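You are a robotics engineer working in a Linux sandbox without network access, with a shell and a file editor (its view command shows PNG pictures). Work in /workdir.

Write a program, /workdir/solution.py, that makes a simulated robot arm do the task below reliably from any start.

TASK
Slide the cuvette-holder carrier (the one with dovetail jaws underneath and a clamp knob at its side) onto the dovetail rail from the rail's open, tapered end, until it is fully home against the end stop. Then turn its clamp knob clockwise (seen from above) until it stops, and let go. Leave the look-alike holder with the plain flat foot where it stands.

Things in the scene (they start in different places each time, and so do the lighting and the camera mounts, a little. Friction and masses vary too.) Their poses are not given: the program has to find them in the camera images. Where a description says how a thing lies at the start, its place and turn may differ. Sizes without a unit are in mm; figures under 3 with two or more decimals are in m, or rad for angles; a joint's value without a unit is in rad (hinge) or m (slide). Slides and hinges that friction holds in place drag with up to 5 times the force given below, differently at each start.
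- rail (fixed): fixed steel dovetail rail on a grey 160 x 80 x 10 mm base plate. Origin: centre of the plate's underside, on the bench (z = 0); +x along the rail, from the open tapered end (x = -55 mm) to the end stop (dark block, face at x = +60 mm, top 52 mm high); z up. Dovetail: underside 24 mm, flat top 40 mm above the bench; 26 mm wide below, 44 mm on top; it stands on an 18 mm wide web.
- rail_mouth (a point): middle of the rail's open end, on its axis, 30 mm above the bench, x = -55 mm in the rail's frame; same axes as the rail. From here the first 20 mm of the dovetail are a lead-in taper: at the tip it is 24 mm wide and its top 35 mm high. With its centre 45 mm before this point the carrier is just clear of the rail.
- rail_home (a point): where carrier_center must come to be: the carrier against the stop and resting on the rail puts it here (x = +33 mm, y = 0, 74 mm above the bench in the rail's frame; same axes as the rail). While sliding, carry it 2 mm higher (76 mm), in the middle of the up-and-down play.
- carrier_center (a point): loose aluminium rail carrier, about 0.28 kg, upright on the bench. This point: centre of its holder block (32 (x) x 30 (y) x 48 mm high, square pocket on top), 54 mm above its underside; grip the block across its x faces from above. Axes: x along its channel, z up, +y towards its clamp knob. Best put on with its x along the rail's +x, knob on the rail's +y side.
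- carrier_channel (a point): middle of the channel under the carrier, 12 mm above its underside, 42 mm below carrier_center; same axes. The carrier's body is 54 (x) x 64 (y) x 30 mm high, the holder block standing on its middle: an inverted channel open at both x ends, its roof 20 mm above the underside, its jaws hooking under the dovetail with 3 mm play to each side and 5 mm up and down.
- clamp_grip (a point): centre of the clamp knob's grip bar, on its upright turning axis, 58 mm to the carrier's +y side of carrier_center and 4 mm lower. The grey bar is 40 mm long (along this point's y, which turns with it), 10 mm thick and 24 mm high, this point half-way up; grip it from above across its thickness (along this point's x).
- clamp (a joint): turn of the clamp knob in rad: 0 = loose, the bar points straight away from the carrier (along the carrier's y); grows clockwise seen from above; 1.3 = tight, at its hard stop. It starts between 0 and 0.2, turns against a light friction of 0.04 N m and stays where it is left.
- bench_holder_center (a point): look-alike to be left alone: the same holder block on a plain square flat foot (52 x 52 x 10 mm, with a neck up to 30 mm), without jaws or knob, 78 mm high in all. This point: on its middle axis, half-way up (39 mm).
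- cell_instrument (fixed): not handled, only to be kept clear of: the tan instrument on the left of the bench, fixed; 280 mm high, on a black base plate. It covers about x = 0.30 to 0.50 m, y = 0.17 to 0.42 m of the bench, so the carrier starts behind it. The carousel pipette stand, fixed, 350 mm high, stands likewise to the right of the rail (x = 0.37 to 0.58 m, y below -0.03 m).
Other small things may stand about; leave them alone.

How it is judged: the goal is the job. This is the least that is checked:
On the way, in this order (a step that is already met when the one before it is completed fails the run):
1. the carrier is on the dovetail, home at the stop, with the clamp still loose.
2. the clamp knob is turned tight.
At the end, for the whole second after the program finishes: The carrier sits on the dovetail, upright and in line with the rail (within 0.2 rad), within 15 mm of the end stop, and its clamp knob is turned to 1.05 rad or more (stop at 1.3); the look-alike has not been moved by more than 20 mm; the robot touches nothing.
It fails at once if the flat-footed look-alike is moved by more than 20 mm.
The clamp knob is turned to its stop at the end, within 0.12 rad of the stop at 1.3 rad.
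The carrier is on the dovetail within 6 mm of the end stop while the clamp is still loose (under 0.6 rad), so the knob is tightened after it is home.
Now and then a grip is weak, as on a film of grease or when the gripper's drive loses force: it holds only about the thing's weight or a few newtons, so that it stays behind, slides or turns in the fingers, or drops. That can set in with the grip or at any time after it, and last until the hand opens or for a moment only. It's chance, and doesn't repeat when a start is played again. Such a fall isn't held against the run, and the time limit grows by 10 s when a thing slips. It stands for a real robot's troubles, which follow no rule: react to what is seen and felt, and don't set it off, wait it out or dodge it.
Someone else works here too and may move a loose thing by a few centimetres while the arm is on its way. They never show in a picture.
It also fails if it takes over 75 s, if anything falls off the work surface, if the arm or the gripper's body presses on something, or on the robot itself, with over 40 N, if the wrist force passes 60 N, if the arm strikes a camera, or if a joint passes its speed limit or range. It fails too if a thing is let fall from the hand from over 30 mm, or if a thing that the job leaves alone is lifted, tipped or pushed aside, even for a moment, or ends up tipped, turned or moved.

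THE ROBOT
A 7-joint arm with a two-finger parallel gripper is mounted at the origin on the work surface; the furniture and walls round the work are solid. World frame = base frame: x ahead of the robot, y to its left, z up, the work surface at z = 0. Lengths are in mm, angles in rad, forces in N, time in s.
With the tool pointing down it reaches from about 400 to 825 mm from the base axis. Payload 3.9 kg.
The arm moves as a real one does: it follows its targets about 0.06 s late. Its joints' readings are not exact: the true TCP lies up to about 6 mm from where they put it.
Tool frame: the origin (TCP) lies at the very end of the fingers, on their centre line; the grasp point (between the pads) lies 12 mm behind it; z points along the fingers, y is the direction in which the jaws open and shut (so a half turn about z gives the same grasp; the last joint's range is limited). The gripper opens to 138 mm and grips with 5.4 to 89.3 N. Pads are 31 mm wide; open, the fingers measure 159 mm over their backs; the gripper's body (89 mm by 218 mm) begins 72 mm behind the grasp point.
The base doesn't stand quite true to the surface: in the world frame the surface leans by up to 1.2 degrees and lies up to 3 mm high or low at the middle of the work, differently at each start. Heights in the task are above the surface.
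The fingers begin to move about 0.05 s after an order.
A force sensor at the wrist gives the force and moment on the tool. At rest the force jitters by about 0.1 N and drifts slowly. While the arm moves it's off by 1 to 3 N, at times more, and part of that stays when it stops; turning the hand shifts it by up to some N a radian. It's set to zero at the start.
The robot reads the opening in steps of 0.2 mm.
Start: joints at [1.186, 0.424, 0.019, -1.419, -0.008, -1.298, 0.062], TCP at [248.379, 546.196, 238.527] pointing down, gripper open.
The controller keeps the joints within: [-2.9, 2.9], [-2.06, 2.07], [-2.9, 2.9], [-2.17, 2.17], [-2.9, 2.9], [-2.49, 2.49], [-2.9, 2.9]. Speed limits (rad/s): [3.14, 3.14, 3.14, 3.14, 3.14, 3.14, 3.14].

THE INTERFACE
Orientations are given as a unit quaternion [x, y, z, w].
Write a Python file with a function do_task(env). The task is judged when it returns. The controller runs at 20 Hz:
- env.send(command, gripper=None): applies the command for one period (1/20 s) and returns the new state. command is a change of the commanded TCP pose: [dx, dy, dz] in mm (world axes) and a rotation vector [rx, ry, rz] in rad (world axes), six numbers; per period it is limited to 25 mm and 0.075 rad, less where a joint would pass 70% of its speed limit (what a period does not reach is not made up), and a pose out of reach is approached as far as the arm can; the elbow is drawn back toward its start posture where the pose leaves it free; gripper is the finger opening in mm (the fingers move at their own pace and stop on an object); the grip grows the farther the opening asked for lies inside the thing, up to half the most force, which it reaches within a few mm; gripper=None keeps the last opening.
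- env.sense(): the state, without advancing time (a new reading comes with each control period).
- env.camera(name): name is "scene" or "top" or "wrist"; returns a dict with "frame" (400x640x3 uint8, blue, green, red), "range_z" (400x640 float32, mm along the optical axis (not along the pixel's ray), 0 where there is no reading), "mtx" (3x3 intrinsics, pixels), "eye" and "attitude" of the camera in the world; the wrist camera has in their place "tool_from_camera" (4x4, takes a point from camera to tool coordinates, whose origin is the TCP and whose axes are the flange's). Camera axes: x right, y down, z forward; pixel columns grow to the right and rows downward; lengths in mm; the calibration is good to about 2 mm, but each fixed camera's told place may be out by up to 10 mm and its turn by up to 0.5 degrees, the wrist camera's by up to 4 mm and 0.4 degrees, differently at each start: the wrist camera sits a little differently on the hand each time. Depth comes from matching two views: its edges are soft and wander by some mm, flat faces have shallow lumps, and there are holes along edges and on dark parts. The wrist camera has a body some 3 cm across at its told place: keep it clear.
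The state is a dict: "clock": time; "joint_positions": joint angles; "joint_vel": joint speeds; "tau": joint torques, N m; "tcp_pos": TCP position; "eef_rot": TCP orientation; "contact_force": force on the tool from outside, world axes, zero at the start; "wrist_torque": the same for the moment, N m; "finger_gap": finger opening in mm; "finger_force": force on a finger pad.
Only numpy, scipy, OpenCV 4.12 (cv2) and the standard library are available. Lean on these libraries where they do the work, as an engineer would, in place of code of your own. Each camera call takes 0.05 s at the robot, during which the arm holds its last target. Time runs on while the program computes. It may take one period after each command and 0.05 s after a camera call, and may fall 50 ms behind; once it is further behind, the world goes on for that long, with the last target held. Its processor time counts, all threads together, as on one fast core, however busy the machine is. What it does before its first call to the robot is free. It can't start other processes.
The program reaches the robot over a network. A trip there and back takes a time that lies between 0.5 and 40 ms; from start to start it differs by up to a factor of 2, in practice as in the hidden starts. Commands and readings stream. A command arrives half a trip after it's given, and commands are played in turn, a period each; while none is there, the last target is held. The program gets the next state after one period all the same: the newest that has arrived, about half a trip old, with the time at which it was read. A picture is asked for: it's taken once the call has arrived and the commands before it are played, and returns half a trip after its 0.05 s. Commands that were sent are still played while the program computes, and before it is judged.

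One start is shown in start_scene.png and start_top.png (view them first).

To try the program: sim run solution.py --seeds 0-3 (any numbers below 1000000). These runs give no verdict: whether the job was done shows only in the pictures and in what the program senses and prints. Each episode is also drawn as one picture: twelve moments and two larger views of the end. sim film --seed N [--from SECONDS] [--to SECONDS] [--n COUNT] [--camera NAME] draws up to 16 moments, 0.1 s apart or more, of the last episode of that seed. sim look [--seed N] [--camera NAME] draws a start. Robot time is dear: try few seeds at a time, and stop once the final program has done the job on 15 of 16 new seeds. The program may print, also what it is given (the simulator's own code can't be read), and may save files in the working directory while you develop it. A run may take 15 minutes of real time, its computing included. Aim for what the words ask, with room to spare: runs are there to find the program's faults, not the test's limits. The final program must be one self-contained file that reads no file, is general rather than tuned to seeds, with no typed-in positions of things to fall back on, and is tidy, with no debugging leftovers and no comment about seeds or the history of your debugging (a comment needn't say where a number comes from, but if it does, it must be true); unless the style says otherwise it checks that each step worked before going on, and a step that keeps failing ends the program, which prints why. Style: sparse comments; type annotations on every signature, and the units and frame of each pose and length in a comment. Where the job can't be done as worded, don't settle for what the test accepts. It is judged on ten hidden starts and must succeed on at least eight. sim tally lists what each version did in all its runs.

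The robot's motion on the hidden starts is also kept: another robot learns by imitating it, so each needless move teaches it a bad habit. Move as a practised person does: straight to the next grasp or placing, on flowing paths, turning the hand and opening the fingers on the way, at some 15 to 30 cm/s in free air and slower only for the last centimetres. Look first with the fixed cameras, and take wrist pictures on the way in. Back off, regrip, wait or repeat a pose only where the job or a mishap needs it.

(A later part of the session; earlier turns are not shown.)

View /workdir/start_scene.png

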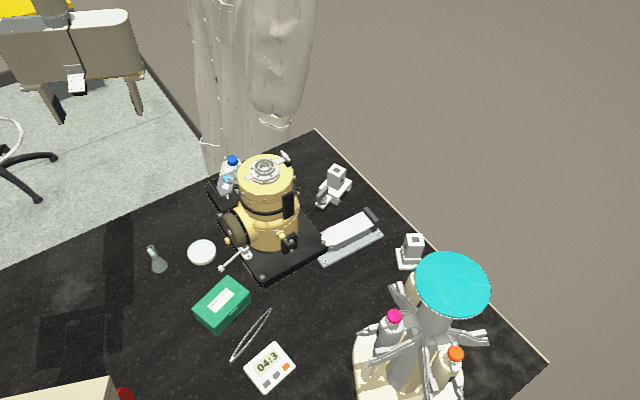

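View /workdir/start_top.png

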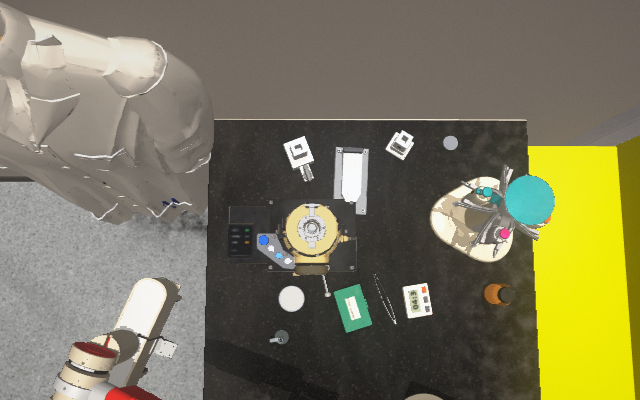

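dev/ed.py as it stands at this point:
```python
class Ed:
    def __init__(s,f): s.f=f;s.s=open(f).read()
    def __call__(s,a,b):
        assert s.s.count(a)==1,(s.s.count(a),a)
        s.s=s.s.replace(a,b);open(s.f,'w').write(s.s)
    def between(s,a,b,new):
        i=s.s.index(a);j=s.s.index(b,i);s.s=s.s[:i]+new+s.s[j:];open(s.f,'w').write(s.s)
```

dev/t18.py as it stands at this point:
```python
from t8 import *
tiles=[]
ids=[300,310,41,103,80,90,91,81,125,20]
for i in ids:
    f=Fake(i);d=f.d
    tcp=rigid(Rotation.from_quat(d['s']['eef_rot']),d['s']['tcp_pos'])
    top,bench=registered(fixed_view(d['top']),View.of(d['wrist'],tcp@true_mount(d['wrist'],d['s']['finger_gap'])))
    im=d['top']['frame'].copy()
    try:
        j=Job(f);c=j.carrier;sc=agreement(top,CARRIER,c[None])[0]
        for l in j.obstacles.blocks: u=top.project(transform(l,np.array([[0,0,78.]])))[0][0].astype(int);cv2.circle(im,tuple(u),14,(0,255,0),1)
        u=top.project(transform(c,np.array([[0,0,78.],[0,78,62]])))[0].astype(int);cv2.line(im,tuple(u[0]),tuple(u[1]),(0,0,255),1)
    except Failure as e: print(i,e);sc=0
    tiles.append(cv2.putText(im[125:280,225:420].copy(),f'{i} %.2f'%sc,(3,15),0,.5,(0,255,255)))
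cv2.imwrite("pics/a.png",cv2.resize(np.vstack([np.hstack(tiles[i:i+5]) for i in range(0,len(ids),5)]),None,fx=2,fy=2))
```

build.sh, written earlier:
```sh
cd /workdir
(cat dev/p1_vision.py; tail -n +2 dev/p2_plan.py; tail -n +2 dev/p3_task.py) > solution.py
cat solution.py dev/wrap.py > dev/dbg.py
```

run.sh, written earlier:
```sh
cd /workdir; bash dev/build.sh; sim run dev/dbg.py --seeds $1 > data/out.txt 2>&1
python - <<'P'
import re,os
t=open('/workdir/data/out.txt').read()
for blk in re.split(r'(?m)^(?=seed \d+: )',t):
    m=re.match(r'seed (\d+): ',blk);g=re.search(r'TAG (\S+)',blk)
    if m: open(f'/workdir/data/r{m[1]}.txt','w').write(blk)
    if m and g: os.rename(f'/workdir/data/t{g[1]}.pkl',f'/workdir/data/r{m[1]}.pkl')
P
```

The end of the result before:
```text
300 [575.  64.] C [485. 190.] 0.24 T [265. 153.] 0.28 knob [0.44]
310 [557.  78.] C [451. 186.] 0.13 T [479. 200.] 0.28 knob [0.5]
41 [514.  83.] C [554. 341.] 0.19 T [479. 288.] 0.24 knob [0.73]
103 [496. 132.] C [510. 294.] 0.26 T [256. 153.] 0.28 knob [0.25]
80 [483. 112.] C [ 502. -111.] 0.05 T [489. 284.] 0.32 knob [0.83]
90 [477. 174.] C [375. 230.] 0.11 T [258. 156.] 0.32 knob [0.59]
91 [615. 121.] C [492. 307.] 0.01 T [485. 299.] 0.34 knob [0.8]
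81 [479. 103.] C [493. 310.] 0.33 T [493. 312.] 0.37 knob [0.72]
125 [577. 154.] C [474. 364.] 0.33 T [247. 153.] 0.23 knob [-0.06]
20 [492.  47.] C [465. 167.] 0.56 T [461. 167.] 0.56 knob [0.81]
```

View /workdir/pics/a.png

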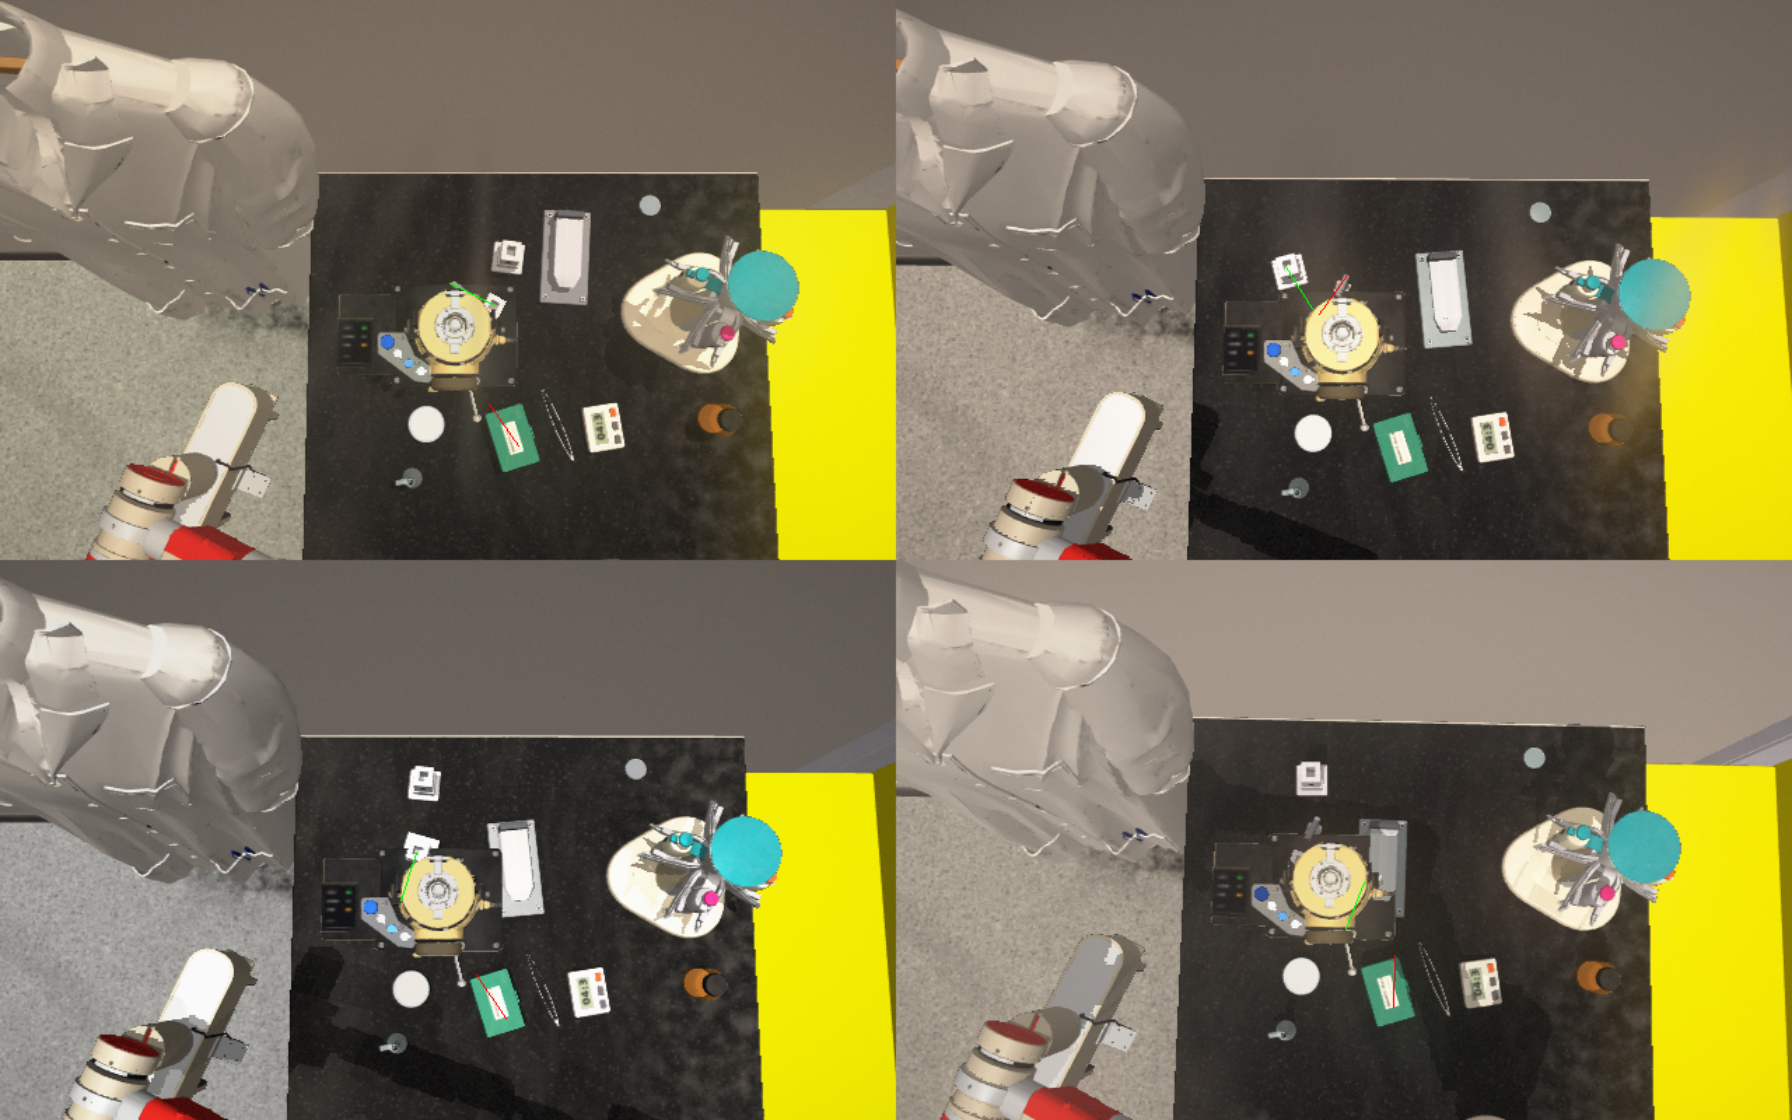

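```bash
cd /workdir/dev; export OMP_NUM_THREADS=1 OPENBLAS_NUM_THREADS=1; python - <<'E'
from ed import Ed
r=Ed('p3_task.py')
r("""        self.carrier, carrier_score = search_carrier(top, ground, points)
""","""        self.carrier, carrier_score = search_carrier(top, ground, points[~within(points, ground, LEAST_REACH)])
""")
r("""SEEN = 0.3""","""LEAST_REACH = 400.0  # of the downward hand from the base axis, mm
SEEN = 0.3""")
E
cd ..; python dev/t18.py; cat dev/t8.py; cat dev/cmp.py
```

View /workdir/pics/a.png

```text
from p3_task import *
import pickle,time,sys
np.set_printoptions(precision=2,suppress=True,linewidth=200)
class Fake:
    def __init__(s,i): s.d=pickle.load(open(f'data/s{i}.pkl','rb'))
    def sense(s): return s.d['s']
    def camera(s,n): return s.d[n]
def desc(g): return np.degrees(hand_configs(pose((1,0,0))@g.hand)[3:5]).round().astype(int)
def pstat(j,p,shape,st=()):
    H=hand_poses(p);c=j.obstacles.clearances(H,shape,st);n=len(hand_balls(3))
    d=np.r_[0,np.cumsum(np.linalg.norm(np.diff(p*METRIC,axis=0),axis=1))];mid=(d>25)&(d<d[-1]-25)
    if not mid.any(): mid[:]=True
    cen=shape[:,:3]@np.swapaxes(H[:,:3,:3],1,2)+H[:,None,:3,3]
    la=min([(block_distance(b,cen)-shape[:,3])[mid].min() for b in j.obstacles.blocks]+[99])
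    q=transform(np.linalg.inv(j.rail),cen);q=np.maximum(abs(q-(8,0,25))-(55,22,20),0);ra=(np.linalg.norm(q,axis=-1)-shape[:,3])[mid].min()
    return f'[hand {c[mid,:n].min():.0f} load {c[mid,n:len(shape)].min(initial=99):.0f} arm {c[mid,len(shape):-2].min():.0f} jt {c[mid,-2:].min():.0f} LA {la:.0f} rail {ra:.0f} zmax {p[:,2].max():.0f} len {np.linalg.norm(np.diff(p[:,:3],axis=0),axis=1).sum():.0f}/{np.linalg.norm(p[0,:3]-p[-1,:3]):.0f} T {len(timed((p,260)))*.05:.1f}]'
if __name__=='__main__':
  for i in map(int,sys.argv[1:]) if sys.argv[1:] else range(30):
    t=time.process_time();j=Job(Fake(i));print(f'{i:2d} init {time.process_time()-t:.2f} nb {len(j.obstacles.blocks)}')
    while not j.is_home():
        t=time.process_time();leg=j.choose_leg();t1=time.process_time();g=leg.grasp
        hov=j.hover_over(j.carrier@g.hand);s=j.robot.config
        if s[2]<200: s=j.hover_over(j.robot.target)
        p=j.planner.path(s,hov,hand_balls(g.opening),[j.carrier],sinks=True);t2=time.process_time()
        o=f'   {desc(g)} '+pstat(j,p,hand_balls(g.opening))+' pick %.0f'%j.obstacles.clearances(j.carrier@g.hand,hand_balls(g.opening)).min()
        if j.place_on_rail() is None:
            goal=pose((0,0,14))@leg.rest if leg.rest is not None else on_rail(j.rail,ENTRY_X,leg.facing)
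            shape=np.r_[hand_balls(g.width), np.c_[transform(np.linalg.inv(g.hand), CARRIER_BALLS[:, :3]), CARRIER_BALLS[:, 3]]]
            p=j.planner.path(raised(hand_configs(j.carrier@g.hand),14),hand_configs(goal@g.hand),shape,rises=True,sinks=leg.rest is not None,carrying=True);o+='\n        carry'+pstat(j,p,shape)
        if leg.rest is not None: j.carrier=leg.rest;j.rests+=1;o+=(' BYKNOB' if leg.by_knob else '')+f' REST {leg.rest[:2,3].round()}'
        else:
            x0=ENTRY_X if j.place_on_rail() is None else j.place_on_rail()[0];pl=np.array([on_rail(j.rail,x,leg.facing) for x in np.linspace(x0,leg.end,20)])
            o+=f' slide to {leg.end:.0f} cl {j.obstacles.clearances(pl@g.hand,hand_balls(g.opening)).min():.0f} bar {j.obstacles.gaps(pl,BAR_BALLS).min():.0f}'+(' REVERSED' if leg.facing else '');j.carrier=on_rail(j.rail,leg.end,leg.facing,20)
        j.robot.target=j.carrier@g.hand;print(o)
    g=j.planner.knob_grasp(j.carrier,.1,j.robot.config);print('   knob',desc(g),'%.0f'%j.obstacles.clearances(np.array([j.carrier@pose((0,58,0),-a)@g.hand for a in np.linspace(.1,1.4,14)]),hand_balls(g.opening),[j.carrier]).min())
import re
def rd(f):
    o={}
    for b in re.split(r'(?m)^(?= ?\d+ init)',open(f).read())[1:]:
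        o[int(b.split()[0])]=re.sub(r'\s+',' ',re.sub(r'\[hand.*?\]|init.*|carry','',b))
    return o
a,b=rd('data/before.txt'),rd('data/after.txt')
for k in a:
    if a[k]!=b[k]: print(a[k]);print(b[k]);print()
for x in a,b: print(sum('REST' in v for v in x.values()),sum('REVERSED' in v for v in x.values()),sum(v.count('slide')>1 for v in x.values()),len(x))
```

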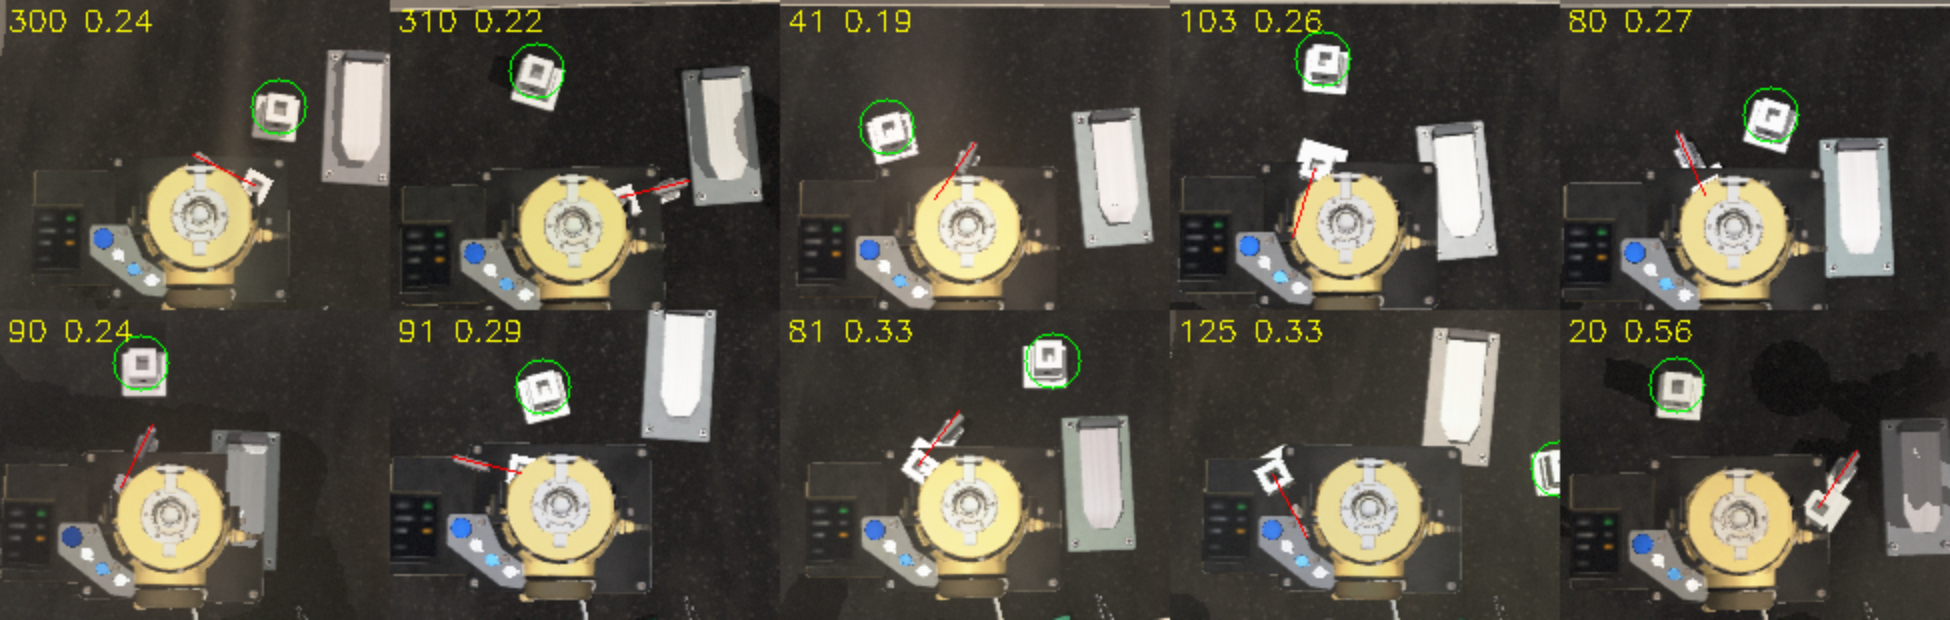

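```bash
cd /workdir; export OMP_NUM_THREADS=1 OPENBLAS_NUM_THREADS=1; nproc; ids=$(ls data/s*.pkl | sed 's/[^0-9]//g' | sort -n); echo $ids | xargs -n 16 -P 8 sh -c 'python dev/t8.py "$@" > data/plan_$1.txt 2>&1' _; cat data/plan_*.txt > data/after.txt; rm data/plan_*.txt; grep -c init data/after.txt; grep -n "Error\|Failure" data/after.txt; python - <<'E'
import re
for b in re.split(r'(?m)^(?= ?\d+ init)',open('data/after.txt').read())[1:]:
    if 'BYKNOB' in b: print(b)
E
```

```text
1
130
20 init 0.27 nb 1
   [90  4] [hand 18 load 99 arm 58 jt 172 LA 99 rail 87 zmax 238 len 603/507 T 3.5] pick 14
        carry[hand 20 load 8 arm 87 jt 107 LA 99 rail 13 zmax 144 len 205/81 T 2.5] BYKNOB REST [594. 167.]
   [90  4] [hand 24 load 99 arm 90 jt 91 LA 99 rail 79 zmax 117 len 66/58 T 1.1] pick 17
        carry[hand 19 load 19 arm 94 jt 12 LA 99 rail 21 zmax 133 len 312/226 T 3.6] slide to 33 cl 16 bar 43
   knob [0 4] 9

22 init 0.25 nb 1
   [90  8] [hand 20 load 99 arm 68 jt 89 LA 99 rail 80 zmax 240 len 614/497 T 4.1] pick 15
        carry[hand 13 load 4 arm 83 jt 77 LA 63 rail 13 zmax 145 len 311/113 T 2.8] BYKNOB REST [403.  76.]
   [90  0] [hand 26 load 99 arm 154 jt 47 LA 99 rail 72 zmax 111 len 64/56 T 1.1] pick 9
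        carry[hand 21 load 14 arm 150 jt 19 LA 99 rail 26 zmax 88 len 94/60 T 2.7] slide to 33 cl 13 bar 17
   knob [90  0] 11

310 init 0.27 nb 1
   [90  4] [hand 17 load 99 arm 71 jt 131 LA 99 rail 80 zmax 230 len 601/491 T 3.8] pick 15
        carry[hand 16 load -9 arm 82 jt 85 LA 95 rail 12 zmax 238 len 472/115 T 3.4] BYKNOB REST [414.  77.]
   [90  0] [hand 33 load 99 arm 154 jt 58 LA 99 rail 71 zmax 115 len 64/57 T 1.1] pick 23
        carry[hand 21 load 16 arm 146 jt 24 LA 99 rail 27 zmax 91 len 87/56 T 2.7] slide to 33 cl 15 bar 28
   knob [90  0] 20

41 init 0.26 nb 1
   [-90 -28] [hand 15 load 99 arm 19 jt 40 LA 74 rail 150 zmax 246 len 518/418 T 3.2] pick -10
        carry[hand 9 load -16 arm 7 jt 43 LA 9 rail 35 zmax 141 len 385/117 T 3.5] BYKNOB REST [612. 202.]
   [-90  -8] [hand 13 load 99 arm 87 jt 120 LA 99 rail 71 zmax 125 len 90/54 T 1.5] pick 6
        carry[hand 12 load 17 arm 90 jt 34 LA 95 rail 20 zmax 139 len 316/228 T 3.2] slide to 33 cl 24 bar 3
   knob [0 0] 9

80 init 0.28 nb 1
   [90 12] [hand 15 load 99 arm 39 jt 256 LA 88 rail 179 zmax 235 len 411/400 T 2.5] pick 18
        carry[hand 4 load -7 arm 5 jt 166 LA 19 rail 40 zmax 266 len 544/239 T 3.7] BYKNOB REST [582.  17.]
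   [90 -4] [hand 23 load 99 arm 88 jt 135 LA 99 rail 59 zmax 111 len 64/55 T 1.2] pick 29
        carry[hand 15 load 20 arm 107 jt 12 LA 78 rail 19 zmax 129 len 295/208 T 3.5] slide to 33 cl 13 bar 41 REVERSED
   knob [-90  12] 18

90 init 0.26 nb 1
   [90 24] [hand 15 load 99 arm 19 jt 214 LA 62 rail 101 zmax 238 len 431/404 T 2.9] pick 0
        carry[hand 6 load -9 arm 6 jt 157 LA 22 rail 48 zmax 217 len 480/235 T 3.8] BYKNOB REST [395.  64.]
   [90 20] [hand 13 load 99 arm 125 jt 134 LA 99 rail 82 zmax 117 len 67/57 T 1.2] pick 15
        carry[hand 15 load 1 arm 119 jt -1 LA 99 rail 16 zmax 149 len 255/117 T 2.8] slide to 33 cl -12 bar 38 REVERSED
   knob [-180   16] 9

91 init 0.28 nb 1
   [90 20] [hand 20 load 99 arm 42 jt 228 LA 95 rail 229 zmax 238 len 351/345 T 2.1] pick 4
        carry[hand 7 load -18 arm 7 jt 216 LA 7 rail 27 zmax 268 len 559/284 T 3.6] BYKNOB REST [506.  32.]
   [90  8] [hand 36 load 99 arm 80 jt 171 LA 99 rail 76 zmax 115 len 62/56 T 1.2] pick 42
        carry[hand 12 load 13 arm 143 jt 122 LA 88 rail 22 zmax 95 len 122/96 T 1.7] slide to -14 cl 12 bar 26
   [  0 -16] [hand 22 load 99 arm 84 jt 147 LA 99 rail 76 zmax 136 len 47/4 T 2.1] pick 27 slide to 33 cl 24 bar 42
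   knob [ 35 -28] 1
```

```bash
cd /workdir; cat dev/run.sh; bash dev/run.sh 310,80,20 | tail -80
```

```text
cd /workdir; bash dev/build.sh; sim run dev/dbg.py --seeds $1 > data/out.txt 2>&1
python - <<'P'
import re,os
t=open('/workdir/data/out.txt').read()
for blk in re.split(r'(?m)^(?=seed \d+: )',t):
    m=re.match(r'seed (\d+): ',blk);g=re.search(r'TAG (\S+)',blk)
    if m: open(f'/workdir/data/r{m[1]}.txt','w').write(blk)
    if m and g: os.rename(f'/workdir/data/t{g[1]}.pkl',f'/workdir/data/r{m[1]}.pkl')
P
```

```bash
cd /workdir; cut -c1-220 data/out.txt | head -150
```

```text
seed 310: ran (27.77 s, 0.78 s of it while the program computed)
  peaks (forces smoothed over 0.04 s; joint_speed as a share of its limit): {'wrist_N': 6.7, 'joint_speed': 0.42}
  printed:
       0.00- 0.00 choose_leg [90  0] end 33 facing 0.0 rest [420.1   75.54] | carrier [485.07 198.84   3.23] yaw -2.902 tilt [ 7.85 18.6 ]
       0.00- 5.27 go_to 
       5.33- 5.33 find_carrier [476.99 196.75   2.94] yaw -2.829 tilt [ 5.67 19.24] rel [-80.44 124.65  -0.22] yaw -2.874 tilt [-1.2   0.44] score 0.38 0.38
       5.33- 7.08 take [90  0] gap 9.7 err [-0.23 -0.18 -0.95] F [-0.62 -0.55  0.3 ]
       7.08-10.28 carry 
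      10.28-11.03 set_down 
      11.03-11.03 choose_leg [90  0] end 33 facing 0.0 rest None | carrier [420.1   75.54   6.07] yaw -1.855 tilt [ 8.12 18.47]
      11.03-12.83 go_to 
      12.90-12.90 find_carrier [418.78  73.01   5.08] yaw -1.823 tilt [ 1.87 19.96] rel [-144.14    3.63   -0.81] yaw -1.867 tilt [-4.97  1.33] score 0.88 0.88
      12.90-14.15 take [90  0] gap 31.9 err [-0.14  0.05  0.  ] F [-0.02 -0.3  -0.01]
      14.76-14.76 find_held True[ -0.33  -0.22   0.44 -14.89   4.08 -16.52] score 0.59
      14.15-16.86 carry 
      17.23-17.23 find_held True[ -0.25  -0.28   0.48 -13.41   1.48 -18.28] score 0.59
      17.23-17.23 spot_rail [559.61  73.79   4.37] yaw 0.038 tilt [ 6.38 19.23] rel [-83.39   3.19  20.39] yaw 0.022 tilt [ -0.51 -14.42] score 0.59 0.69
      17.23-19.48 slide at [33.   -0.76 20.49] F [-6.18 -0.17 -3.35]
      19.68-21.38 go_to 
      21.44-21.44 find_knob clamp 0.021 [33.32 -0.93 19.6 ] yaw -0.003 tilt [0. 0.][-0.97  0.05  0.09] score 1.00 0.27
      21.44-23.24 take [90  0] gap 9.7 err [-0.25 -0.01 -0.14] F [-0.68  0.25 -2.21]
      23.24-25.29 turn felt True F [-3.8  -1.9  -0.57] shift [2.5  1.27 0.07]
      26.41-26.41 find_knob clamp 1.280 [30.6   0.49 20.06] yaw -0.098 tilt [0. 0.][ 0.14 -0.2   0.41] score 0.98 0.58
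    Done: carrier 2.4 mm from home, 0.10 rad off line, knob on the +y side at 1.28 rad
    TAG 345.0782 end 26.4083
seed 80: ran (30.08 s, 1.62 s of it while the program computed)
  peaks (forces smoothed over 0.04 s; joint_speed as a share of its limit): {'wrist_N': 7.65, 'joint_speed': 0.43}; upsets: ['carrier was moved 27 mm at 2.2 s']
  printed:
       0.00- 0.00 choose_leg [90  8] end 33 facing 3.1 rest [539.89  21.36] | carrier [486.71 289.27   2.51] yaw -1.188 tilt [-15.43 -14.11]
       0.00- 3.45 go_to 
       3.51- 3.51 find_carrier [490.56 306.47   2.74] yaw -1.075 tilt [-17.06 -16.08] rel [ 14.54 189.72  -0.22] yaw -1.104 tilt [-1.36 -1.24] score 0.47 0.46
       3.51- 3.51 choose_leg [90  4] end 33 facing 3.1 rest [541.81  29.96] | carrier [490.56 306.47   2.74] yaw -1.075 tilt [-17.06 -16.08]
       3.51- 6.87 take [90  4] gap 9.7 err [-1.13  1.12 -1.26] F [-0.28  0.62  0.2 ]
       6.87-10.75 carry 
      10.75-11.40 set_down 
      11.40-11.40 choose_leg [90 -4] end 33 facing 3.1 rest None | carrier [541.81  29.96  -0.31] yaw -1.075 tilt [-15.2  -14.36]
      11.40-13.10 go_to 
      13.17-13.17 find_carrier [541.81  27.92  -0.18] yaw -1.033 tilt [-17.98 -13.51] rel [ 57.74 -90.2    0.17] yaw -1.062 tilt [-2.2   1.36] score 0.88 0.88
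      13.17-14.42 take [90 -4] gap 31.9 err [0.17 0.56 0.06] F [ 0.23 -0.1   0.12]
      15.09-15.09 find_held True[ 0.13  0.06  0.32 -9.48 -5.01 12.45] score 0.59
      14.42-17.69 carry 
      18.46-18.46 find_held True[-0.11  0.03  0.14  0.58  3.39  4.07] score 0.59
      18.46-18.46 spot_rail [480.84 113.71   0.73] yaw 0.023 tilt [-16.19 -15.03] rel [-89.27   2.89  19.79] yaw -3.136 tilt [8.03 1.7 ] score 0.59 0.78
      18.46-20.76 slide at [33.    1.06 20.  ] F [-7.38  0.07  1.17]
      20.96-24.41 go_to 
      24.48-24.48 find_knob clamp 0.041 [32.85  0.68 18.79] yaw 3.137 tilt [0. 0.][-0.    0.   -0.03] score 0.97 0.82
      24.48-25.82 take [-90  12] gap 9.7 err [-1.5  -0.56 -0.17] F [ 0.58 -0.8   2.24]
      25.82-27.62 turn felt True F [-4.97 -0.87  4.13] shift [ 3.47  0.78 -0.07]
      28.73-28.73 find_knob clamp 1.268 [32.55 -0.19 19.25] yaw 3.098 tilt [0. 0.][0.   0.   0.01] score 0.98 0.82
    Done: carrier 0.4 mm from home, 0.04 rad off line, knob on the -y side at 1.27 rad
    TAG 315.2064 end 28.7333
seed 20: ran (32.45 s, 1.32 s of it while the program computed)
  peaks (forces smoothed over 0.04 s; joint_speed as a share of its limit): {'wrist_N': 11.79, 'joint_speed': 0.53}; upsets: ['carrier was moved 26 mm at 2.3 s']
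  printed:
       0.00- 0.00 choose_leg [-90 -24] end 33 facing 0.0 rest None | carrier [464.55 167.     7.36] yaw -2.201 tilt [-8.96 17.92]
       0.00- 4.31 go_to 
       4.38- 4.38 find_carrier [438.46 177.42   5.66] yaw -2.215 tilt [-22.63  15.25] rel [-52.98 131.25  -1.32] yaw -2.224 tilt [-12.34  -2.21] score 0.43 0.46
       4.38- 4.38 choose_leg [-90 -16] end 33 facing 0.0 rest [601.34 151.9 ] | carrier [438.46 177.42   5.66] yaw -2.215 tilt [-22.63  15.25]
       4.38- 6.77 take [-90 -16] gap 9.7 err [ 0.01 -0.01 -0.21] F [-0.56 -0.56  2.36]
       6.77-10.18 carry 
      10.18-10.83 set_down 
      10.83-10.83 choose_leg [-90 -12] end 33 facing 0.0 rest None | carrier [601.34 151.9    8.82] yaw 2.497 tilt [-8.7  18.33]
      10.83-12.53 go_to 
      12.60-12.60 find_carrier [602.94 154.42   8.36] yaw 2.514 tilt [-15.85  14.96] rel [111.33 106.91  -0.72] yaw 2.506 tilt [-5.57 -2.55] score 0.74 0.74
      12.60-13.85 take [-90 -12] gap 31.9 err [-0.19  0.05 -0.1 ] F [-0.98  0.53  2.2 ]
      14.01-14.26 set_down 
    14.3 s: the grip gave way at the lift
      14.26-14.26 choose_leg [-90 -12] end 33 facing 0.0 rest None | carrier [602.94 154.42   8.36] yaw 2.514 tilt [-15.85  14.96]
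      14.26-15.94 go_to 
      16.00-16.00 find_carrier [601.9  154.73   7.94] yaw 2.515 tilt [-14.33  14.43] rel [110.29 107.23  -1.12] yaw 2.507 tilt [-4.05 -3.09] score 0.71 0.71
      16.00-17.20 take [-90 -12] gap 31.9 err [0.26 0.47 0.43] F [-0.08  0.34 -0.42]
      17.81-17.81 find_held True[ 0.05 -0.02  0.46 17.83  2.98 -4.68] score 0.61
      17.20-20.76 carry 
      21.27-21.27 find_held True[ 0.12 -0.41  0.19 11.25  0.97 -8.46] score 0.61
      21.27-21.27 spot_rail [486.19  43.98   8.48] yaw 0.004 tilt [-11.06  17.1 ] rel [-83.59   0.9   22.02] yaw 0.018 tilt [ 4.43 15.27] score 0.61 0.78
      21.27-23.43 slide at [33.   -0.41 20.23] F [-5.9  -0.37 10.12]
      23.62-26.12 go_to 
      26.18-26.18 find_knob clamp 0.023 [33.3  -0.58 19.41] yaw -0.002 tilt [0. 0.][-0.  0. -0.] score 0.95 0.70
      26.18-27.93 take [0 4] gap 39.4 err [-0.48 -0.14  0.07] F [0.95 0.41 0.25]
      27.93-30.03 turn felt True F [-4.01 -1.52  3.98] shift [ 2.51 -1.88  0.14]
      31.15-31.15 find_knob clamp 1.319 [30.06 -2.14 19.58] yaw -0.099 tilt [0. 0.][-0.    0.   -0.04] score 0.95 0.82
    Done: carrier 2.9 mm from home, 0.10 rad off line, knob on the +y side at 1.32 rad
    TAG 350.2253 end 31.15
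seed 20 drawn, picture: /workdir/pics/film_192_20.png
seed 80 drawn, picture: /workdir/pics/film_192_80.png
seed 310 drawn, picture: /workdir/pics/film_192_310.png
3 run
```

View /workdir/pics/film_192_80.png

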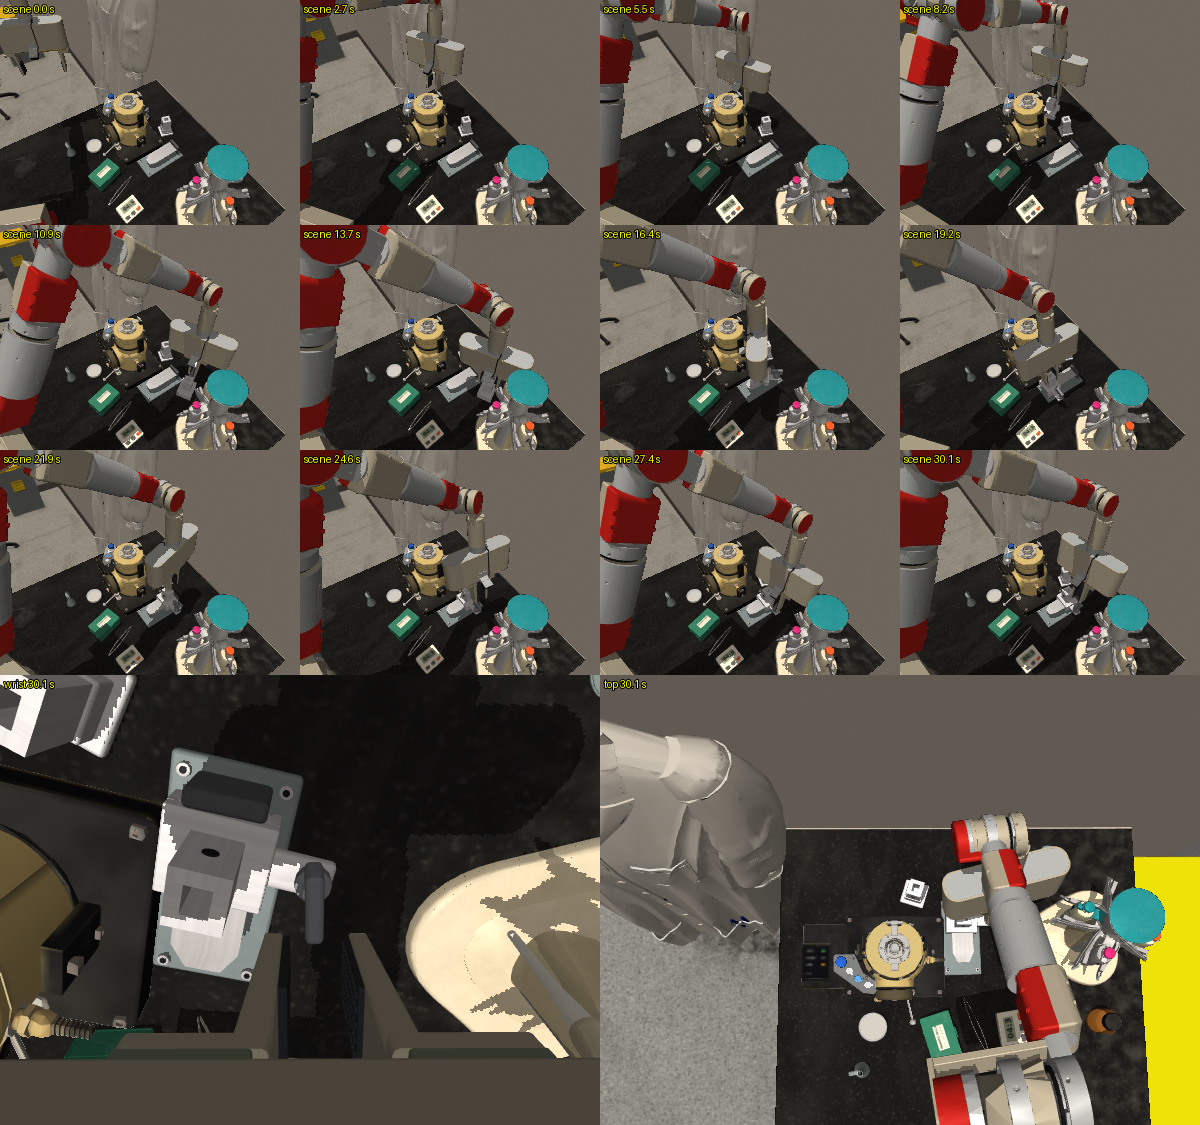

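```bash
cd /workdir; bash dev/build.sh; python -m pyflakes solution.py; awk 'length>120' solution.py; wc -l solution.py; grep -n -i "seed\|debug" solution.py; md5sum solution.py; sim run solution.py --seeds 400-403 2>&1 | cut -c1-220
```

```text
1367 solution.py
278:    seeds = unique_cells(local[level][view.bright(view.probe(points[level])[1])], spacing)
279:    if len(seeds) == 0:
281:    seeds[:, 2] = model.anchor[2]
283:    poses = np.tile(turns, (len(seeds), 1, 1, 1))
284:    poses[:, :, :3, 3] += seeds[:, None]
9cddbda77a7efc5f2b8d6083f6b5f589  solution.py
seed 400: ran (27.6 s, 0.95 s of it while the program computed)
  peaks (forces smoothed over 0.04 s; joint_speed as a share of its limit): {'wrist_N': 8.85, 'joint_speed': 0.56}
  printed:
    Done: carrier 2.9 mm from home, 0.10 rad off line, knob on the +y side at 1.31 rad
seed 401: ran (22.34 s, 0.63 s of it while the program computed)
  peaks (forces smoothed over 0.04 s; joint_speed as a share of its limit): {'wrist_N': 11.3, 'joint_speed': 0.54}; upsets: ['carrier was moved 19 mm at 3.0 s']
  printed:
    Done: carrier 3.0 mm from home, 0.10 rad off line, knob on the +y side at 1.29 rad
seed 402: ran (28.83 s, 1.85 s of it while the program computed)
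  peaks (forces smoothed over 0.04 s; joint_speed as a share of its limit): {'wrist_N': 7.73, 'joint_speed': 0.37}; upsets: ['carrier was moved 20 mm at 2.3 s']
  printed:
    Done: carrier 0.7 mm from home, 0.07 rad off line, knob on the -y side at 1.29 rad
seed 403: ran (24.59 s, 0.69 s of it while the program computed)
  peaks (forces smoothed over 0.04 s; joint_speed as a share of its limit): {'wrist_N': 18.25, 'joint_speed': 0.46}; upsets: ['carrier was moved 28 mm at 2.2 s']
  printed:
    Done: carrier 3.7 mm from home, 0.11 rad off line, knob on the +y side at 1.28 rad
seed 400 drawn, picture: /workdir/pics/film_196_400.png
seed 401 drawn, picture: /workdir/pics/film_196_401.png
seed 402 drawn, picture: /workdir/pics/film_196_402.png
seed 403 drawn, picture: /workdir/pics/film_196_403.png
4 run
```

```bash
cd /workdir; sim run solution.py --seeds 404-409 2>&1 | cut -c1-220
```

View /workdir/pics/film_196_403.png

```text
seed 404: ran (35.07 s, 1.56 s of it while the program computed)
  peaks (forces smoothed over 0.04 s; joint_speed as a share of its limit): {'wrist_N': 11.84, 'joint_speed': 0.42}; upsets: ['carrier was moved 27 mm at 3.1 s']
  printed:
    Done: carrier 3.0 mm from home, 0.11 rad off line, knob on the +y side at 1.32 rad
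seed 405: ran (28.49 s, 0.71 s of it while the program computed)
  peaks (forces smoothed over 0.04 s; joint_speed as a share of its limit): {'wrist_N': 18.77, 'joint_speed': 0.44}
  printed:
    7.5 s: the grip gave way at the lift
    Done: carrier 3.1 mm from home, 0.10 rad off line, knob on the +y side at 1.34 rad
seed 406: ran (28.83 s, 1.08 s of it while the program computed)
  peaks (forces smoothed over 0.04 s; joint_speed as a share of its limit): {'wrist_N': 13.21, 'joint_speed': 0.42}
  printed:
    Done: carrier 2.1 mm from home, 0.10 rad off line, knob on the +y side at 1.30 rad
seed 407: ran (29.07 s, 1.24 s of it while the program computed)
  peaks (forces smoothed over 0.04 s; joint_speed as a share of its limit): {'wrist_N': 13.92, 'joint_speed': 0.7}
  printed:
    Done: carrier 0.3 mm from home, 0.03 rad off line, knob on the -y side at 1.28 rad
seed 408: ran (26.81 s, 1.69 s of it while the program computed)
  peaks (forces smoothed over 0.04 s; joint_speed as a share of its limit): {'wrist_N': 7.3, 'joint_speed': 0.3}; upsets: ['carrier was moved 26 mm at 1.7 s']
  printed:
    Done: carrier 1.0 mm from home, 0.04 rad off line, knob on the -y side at 1.31 rad
seed 409: ran (28.95 s, 1.46 s of it while the program computed)
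  peaks (forces smoothed over 0.04 s; joint_speed as a share of its limit): {'wrist_N': 7.21, 'joint_speed': 0.52}
  printed:
    Done: carrier 0.7 mm from home, 0.06 rad off line, knob on the -y side at 1.31 rad
seed 404 drawn, picture: /workdir/pics/film_202_404.png
seed 405 drawn, picture: /workdir/pics/film_202_405.png
seed 406 drawn, picture: /workdir/pics/film_202_406.png
seed 407 drawn, picture: /workdir/pics/film_202_407.png
seed 408 drawn, picture: /workdir/pics/film_202_408.png
seed 409 drawn, picture: /workdir/pics/film_202_409.png
6 run
```

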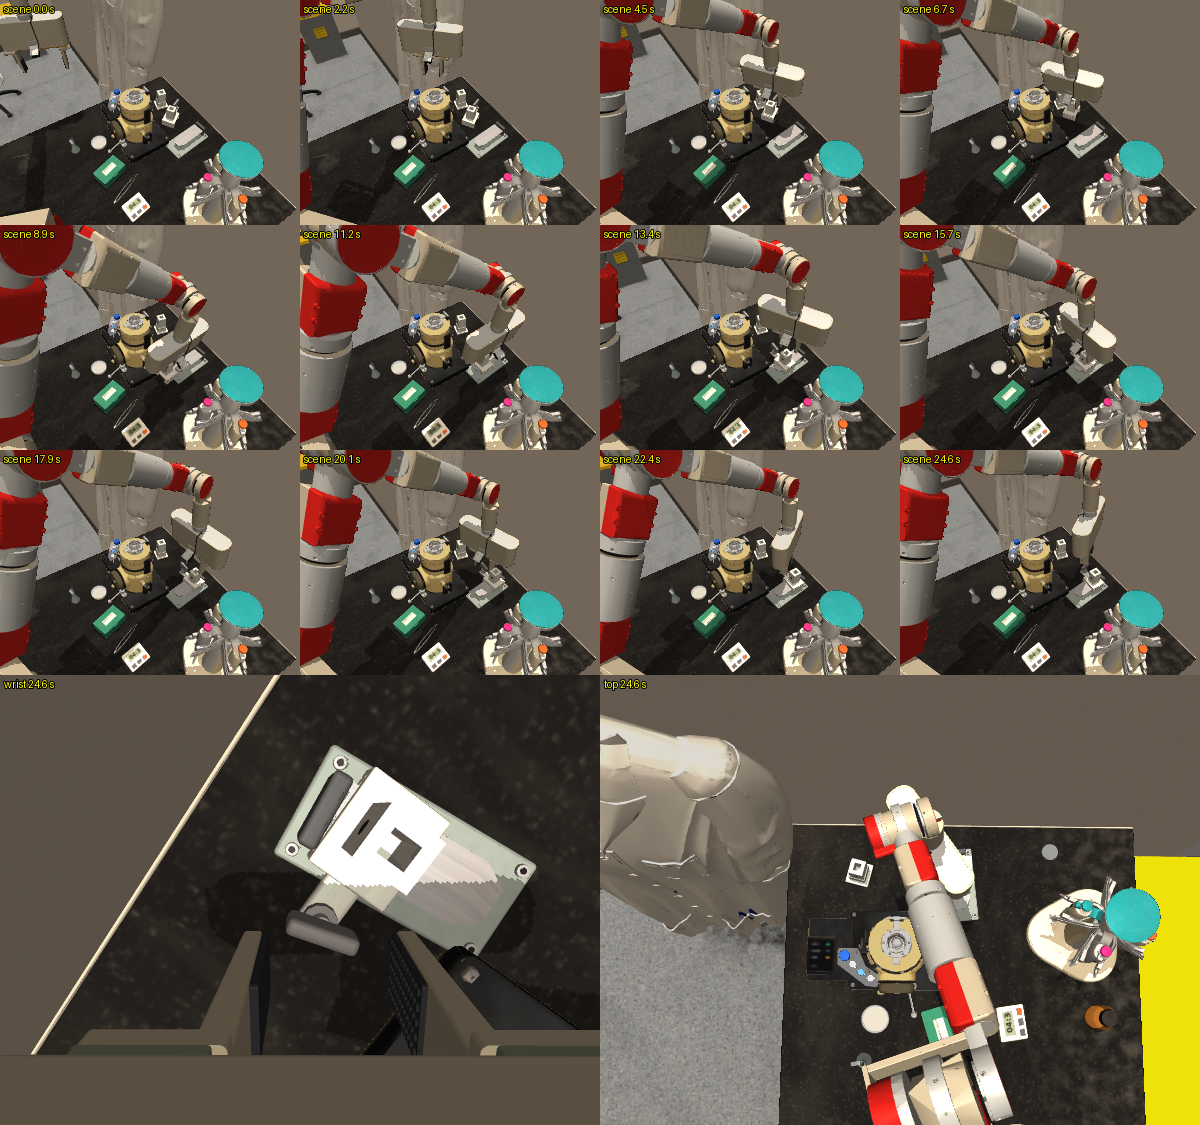

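```bash
cd /workdir; sim run solution.py --seeds 410-415 2>&1 | cut -c1-220; md5sum solution.py; sim tally | tail -30 | cut -c1-260
```

```text
seed 410: ran (29.76 s, 1.32 s of it while the program computed)
  peaks (forces smoothed over 0.04 s; joint_speed as a share of its limit): {'wrist_N': 16.54, 'joint_speed': 0.57}
  printed:
    Done: carrier 0.0 mm from home, 0.01 rad off line, knob on the -y side at 1.30 rad
seed 411: ran (16.8 s, 3.94 s of it while the program computed)
  peaks (forces smoothed over 0.04 s; joint_speed as a share of its limit): {'wrist_N': 41.79, 'joint_speed': 0.31}; upsets: ['carrier was moved 29 mm at 2.3 s']
  printed:
    8.4 s: unexpected contact of 12 N
    9.4 s: unexpected contact of 15 N
    10.6 s: unexpected contact of 23 N
    11.8 s: unexpected contact of 22 N
    13.0 s: unexpected contact of 22 N
    14.4 s: unexpected contact of 18 N
    15.5 s: unexpected contact of 18 N
    Giving up: too many attempts
seed 412: ran (19.67 s, 0.66 s of it while the program computed)
  peaks (forces smoothed over 0.04 s; joint_speed as a share of its limit): {'wrist_N': 6.94, 'joint_speed': 0.38}
  printed:
    Done: carrier 2.1 mm from home, 0.11 rad off line, knob on the +y side at 1.27 rad
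seed 413: ran (27.4 s, 1.12 s of it while the program computed)
  peaks (forces smoothed over 0.04 s; joint_speed as a share of its limit): {'wrist_N': 12.67, 'joint_speed': 0.45}; upsets: ['carrier was moved 29 mm at 2.4 s']
  printed:
    Done: carrier 2.0 mm from home, 0.11 rad off line, knob on the +y side at 1.31 rad
seed 414: ran (27.82 s, 1.27 s of it while the program computed)
  peaks (forces smoothed over 0.04 s; joint_speed as a share of its limit): {'wrist_N': 13.03, 'joint_speed': 0.5}
  printed:
    Done: carrier 2.9 mm from home, 0.08 rad off line, knob on the +y side at 1.30 rad
seed 415: ran (35.76 s, 1.25 s of it while the program computed)
  peaks (forces smoothed over 0.04 s; joint_speed as a share of its limit): {'wrist_N': 16.58, 'joint_speed': 0.45}
  printed:
    13.9 s: the grip gave way at the lift
    Done: carrier 0.9 mm from home, 0.00 rad off line, knob on the +y side at 1.31 rad
seed 410 drawn, picture: /workdir/pics/film_208_410.png
seed 411 drawn, picture: /workdir/pics/film_208_411.png
seed 412 drawn, picture: /workdir/pics/film_208_412.png
seed 413 drawn, picture: /workdir/pics/film_208_413.png
seed 414 drawn, picture: /workdir/pics/film_208_414.png
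seed 415 drawn, picture: /workdir/pics/film_208_415.png
6 run
9cddbda77a7efc5f2b8d6083f6b5f589  solution.py
versions 1-6: 139 runs
version 7, dev/dbg.py: 4 runs, on seeds 4,20,22,28; peak wrist force 17 N, highest fall 7 mm, largest shift of a thing to be left alone 0 mm
version 8, dev/dbg.py: 5 runs, on seeds 3,10,13,27-28; peak wrist force 26 N, highest fall 0 mm, largest shift of a thing to be left alone 2 mm
version 9, dev/dbg.py: 5 runs, on seeds 1,16,19,21,24; peak wrist force 14 N, highest fall 0 mm, largest shift of a thing to be left alone 0 mm
version 10, solution.py: 4 runs, on seeds 100-103; peak wrist force 14 N, highest fall 0 mm, largest shift of a thing to be left alone 0 mm
version 11, dev/dbg.py: 4 runs, on seeds 58,63,65,103; peak wrist force 13 N, highest fall 0 mm, largest shift of a thing to be left alone 0 mm
version 12, dev/dbg.py: 3 runs, on seeds 4,20,103; peak wrist force 22 N, highest fall 0 mm, largest shift of a thing to be left alone 0 mm
version 13, solution.py: 10 runs, on seeds 200-209; peak wrist force 18 N, highest fall 0 mm, largest shift of a thing to be left alone 0 mm
version 14, dev/dbg.py: 2 runs, on seeds 205,208; peak wrist force 21 N, highest fall 0 mm, largest shift of a thing to be left alone 0 mm
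version 15, dev/dbg.py: 2 runs, on seeds 205,208; peak wrist force 18 N, highest fall 0 mm, largest shift of a thing to be left alone 0 mm
version 16, solution.py: 11 runs, on seeds 300-310; peak wrist force 25 N, highest fall 0 mm, largest shift of a thing to be left alone 1 mm
version 17, dev/dbg.py: 3 runs, on seeds 20,80,310; peak wrist force 12 N, highest fall 0 mm, largest shift of a thing to be left alone 0 mm
version 18, solution.py as it stands: 16 runs, on seeds 400-415; peak wrist force 42 N, highest fall 0 mm, largest shift of a thing to be left alone 0 mm
```

```bash
cd /workdir; sim film --seed 411 --from 5 --to 16 --n 12; sim look --seed 411 --camera top
```

View /workdir/pics/film_208_411.png

```text
picture: /workdir/pics/part_3_411.png
picture: /workdir/pics/look_35.png
```

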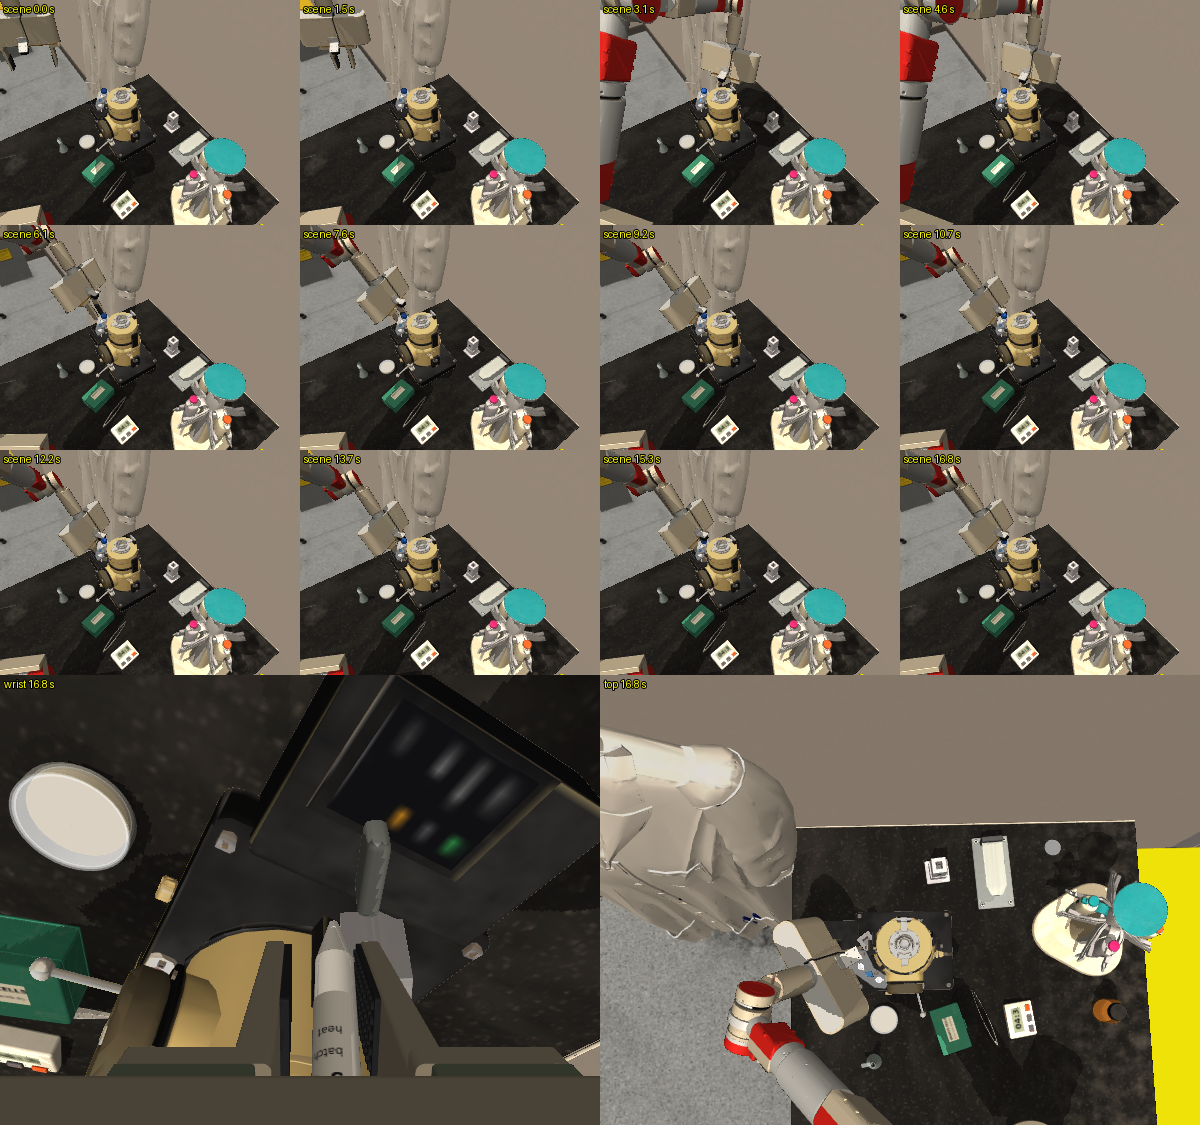

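View /workdir/pics/look_35.png

```bash
cd /workdir; sim tally | head -20 | cut -c1-260; ls; python - <<'E'
import ast
t=ast.parse(open('solution.py').read())
bad=[n.name for n in ast.walk(t) if isinstance(n,ast.FunctionDef) and (n.returns is None or any(a.annotation is None and a.arg not in('self','cls') for a in n.args.args))]
print('unannotated',bad)
E
grep -n "open(\|import " solution.py
```

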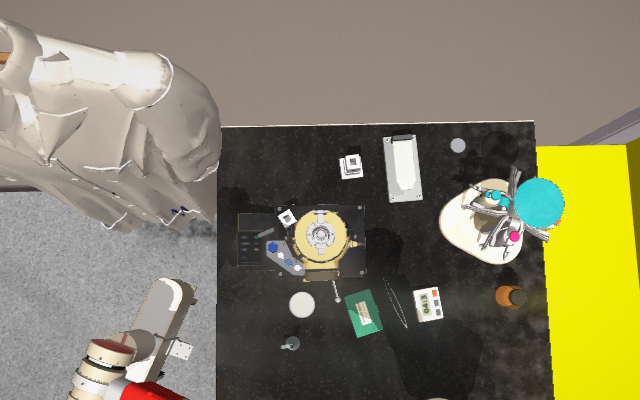

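```text
versions 1-6: 139 runs
version 7, dev/dbg.py: 4 runs, on seeds 4,20,22,28; peak wrist force 17 N, highest fall 7 mm, largest shift of a thing to be left alone 0 mm
version 8, dev/dbg.py: 5 runs, on seeds 3,10,13,27-28; peak wrist force 26 N, highest fall 0 mm, largest shift of a thing to be left alone 2 mm
version 9, dev/dbg.py: 5 runs, on seeds 1,16,19,21,24; peak wrist force 14 N, highest fall 0 mm, largest shift of a thing to be left alone 0 mm
version 10, solution.py: 4 runs, on seeds 100-103; peak wrist force 14 N, highest fall 0 mm, largest shift of a thing to be left alone 0 mm
version 11, dev/dbg.py: 4 runs, on seeds 58,63,65,103; peak wrist force 13 N, highest fall 0 mm, largest shift of a thing to be left alone 0 mm
version 12, dev/dbg.py: 3 runs, on seeds 4,20,103; peak wrist force 22 N, highest fall 0 mm, largest shift of a thing to be left alone 0 mm
version 13, solution.py: 10 runs, on seeds 200-209; peak wrist force 18 N, highest fall 0 mm, largest shift of a thing to be left alone 0 mm
version 14, dev/dbg.py: 2 runs, on seeds 205,208; peak wrist force 21 N, highest fall 0 mm, largest shift of a thing to be left alone 0 mm
version 15, dev/dbg.py: 2 runs, on seeds 205,208; peak wrist force 18 N, highest fall 0 mm, largest shift of a thing to be left alone 0 mm
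version 16, solution.py: 11 runs, on seeds 300-310; peak wrist force 25 N, highest fall 0 mm, largest shift of a thing to be left alone 1 mm
version 17, dev/dbg.py: 3 runs, on seeds 20,80,310; peak wrist force 12 N, highest fall 0 mm, largest shift of a thing to be left alone 0 mm
version 18, solution.py as it stands: 16 runs, on seeds 400-415; peak wrist force 42 N, highest fall 0 mm, largest shift of a thing to be left alone 0 mm
data
dev
pics
solution.py
start_scene.png
start_top.png
unannotated []
9:from __future__ import annotations
11:from collections.abc import Callable, Iterable, Sequence
12:from dataclasses import dataclass, replace
13:from functools import cached_property
14:from itertools import pairwise, product
15:from typing import Any, NoReturn
17:import cv2
18:import numpy as np
19:from scipy import ndimage
20:from scipy.interpolate import BSpline, make_interp_spline
21:from scipy.optimize import minimize
22:from scipy.spatial.transform import Rotation
968:    def open(self, gap: float) -> None:
1168:            self.robot.open(grasp.opening)
1237:        self.robot.open(self.held.opening)
1322:            robot.open(robot.gap + 12)
```

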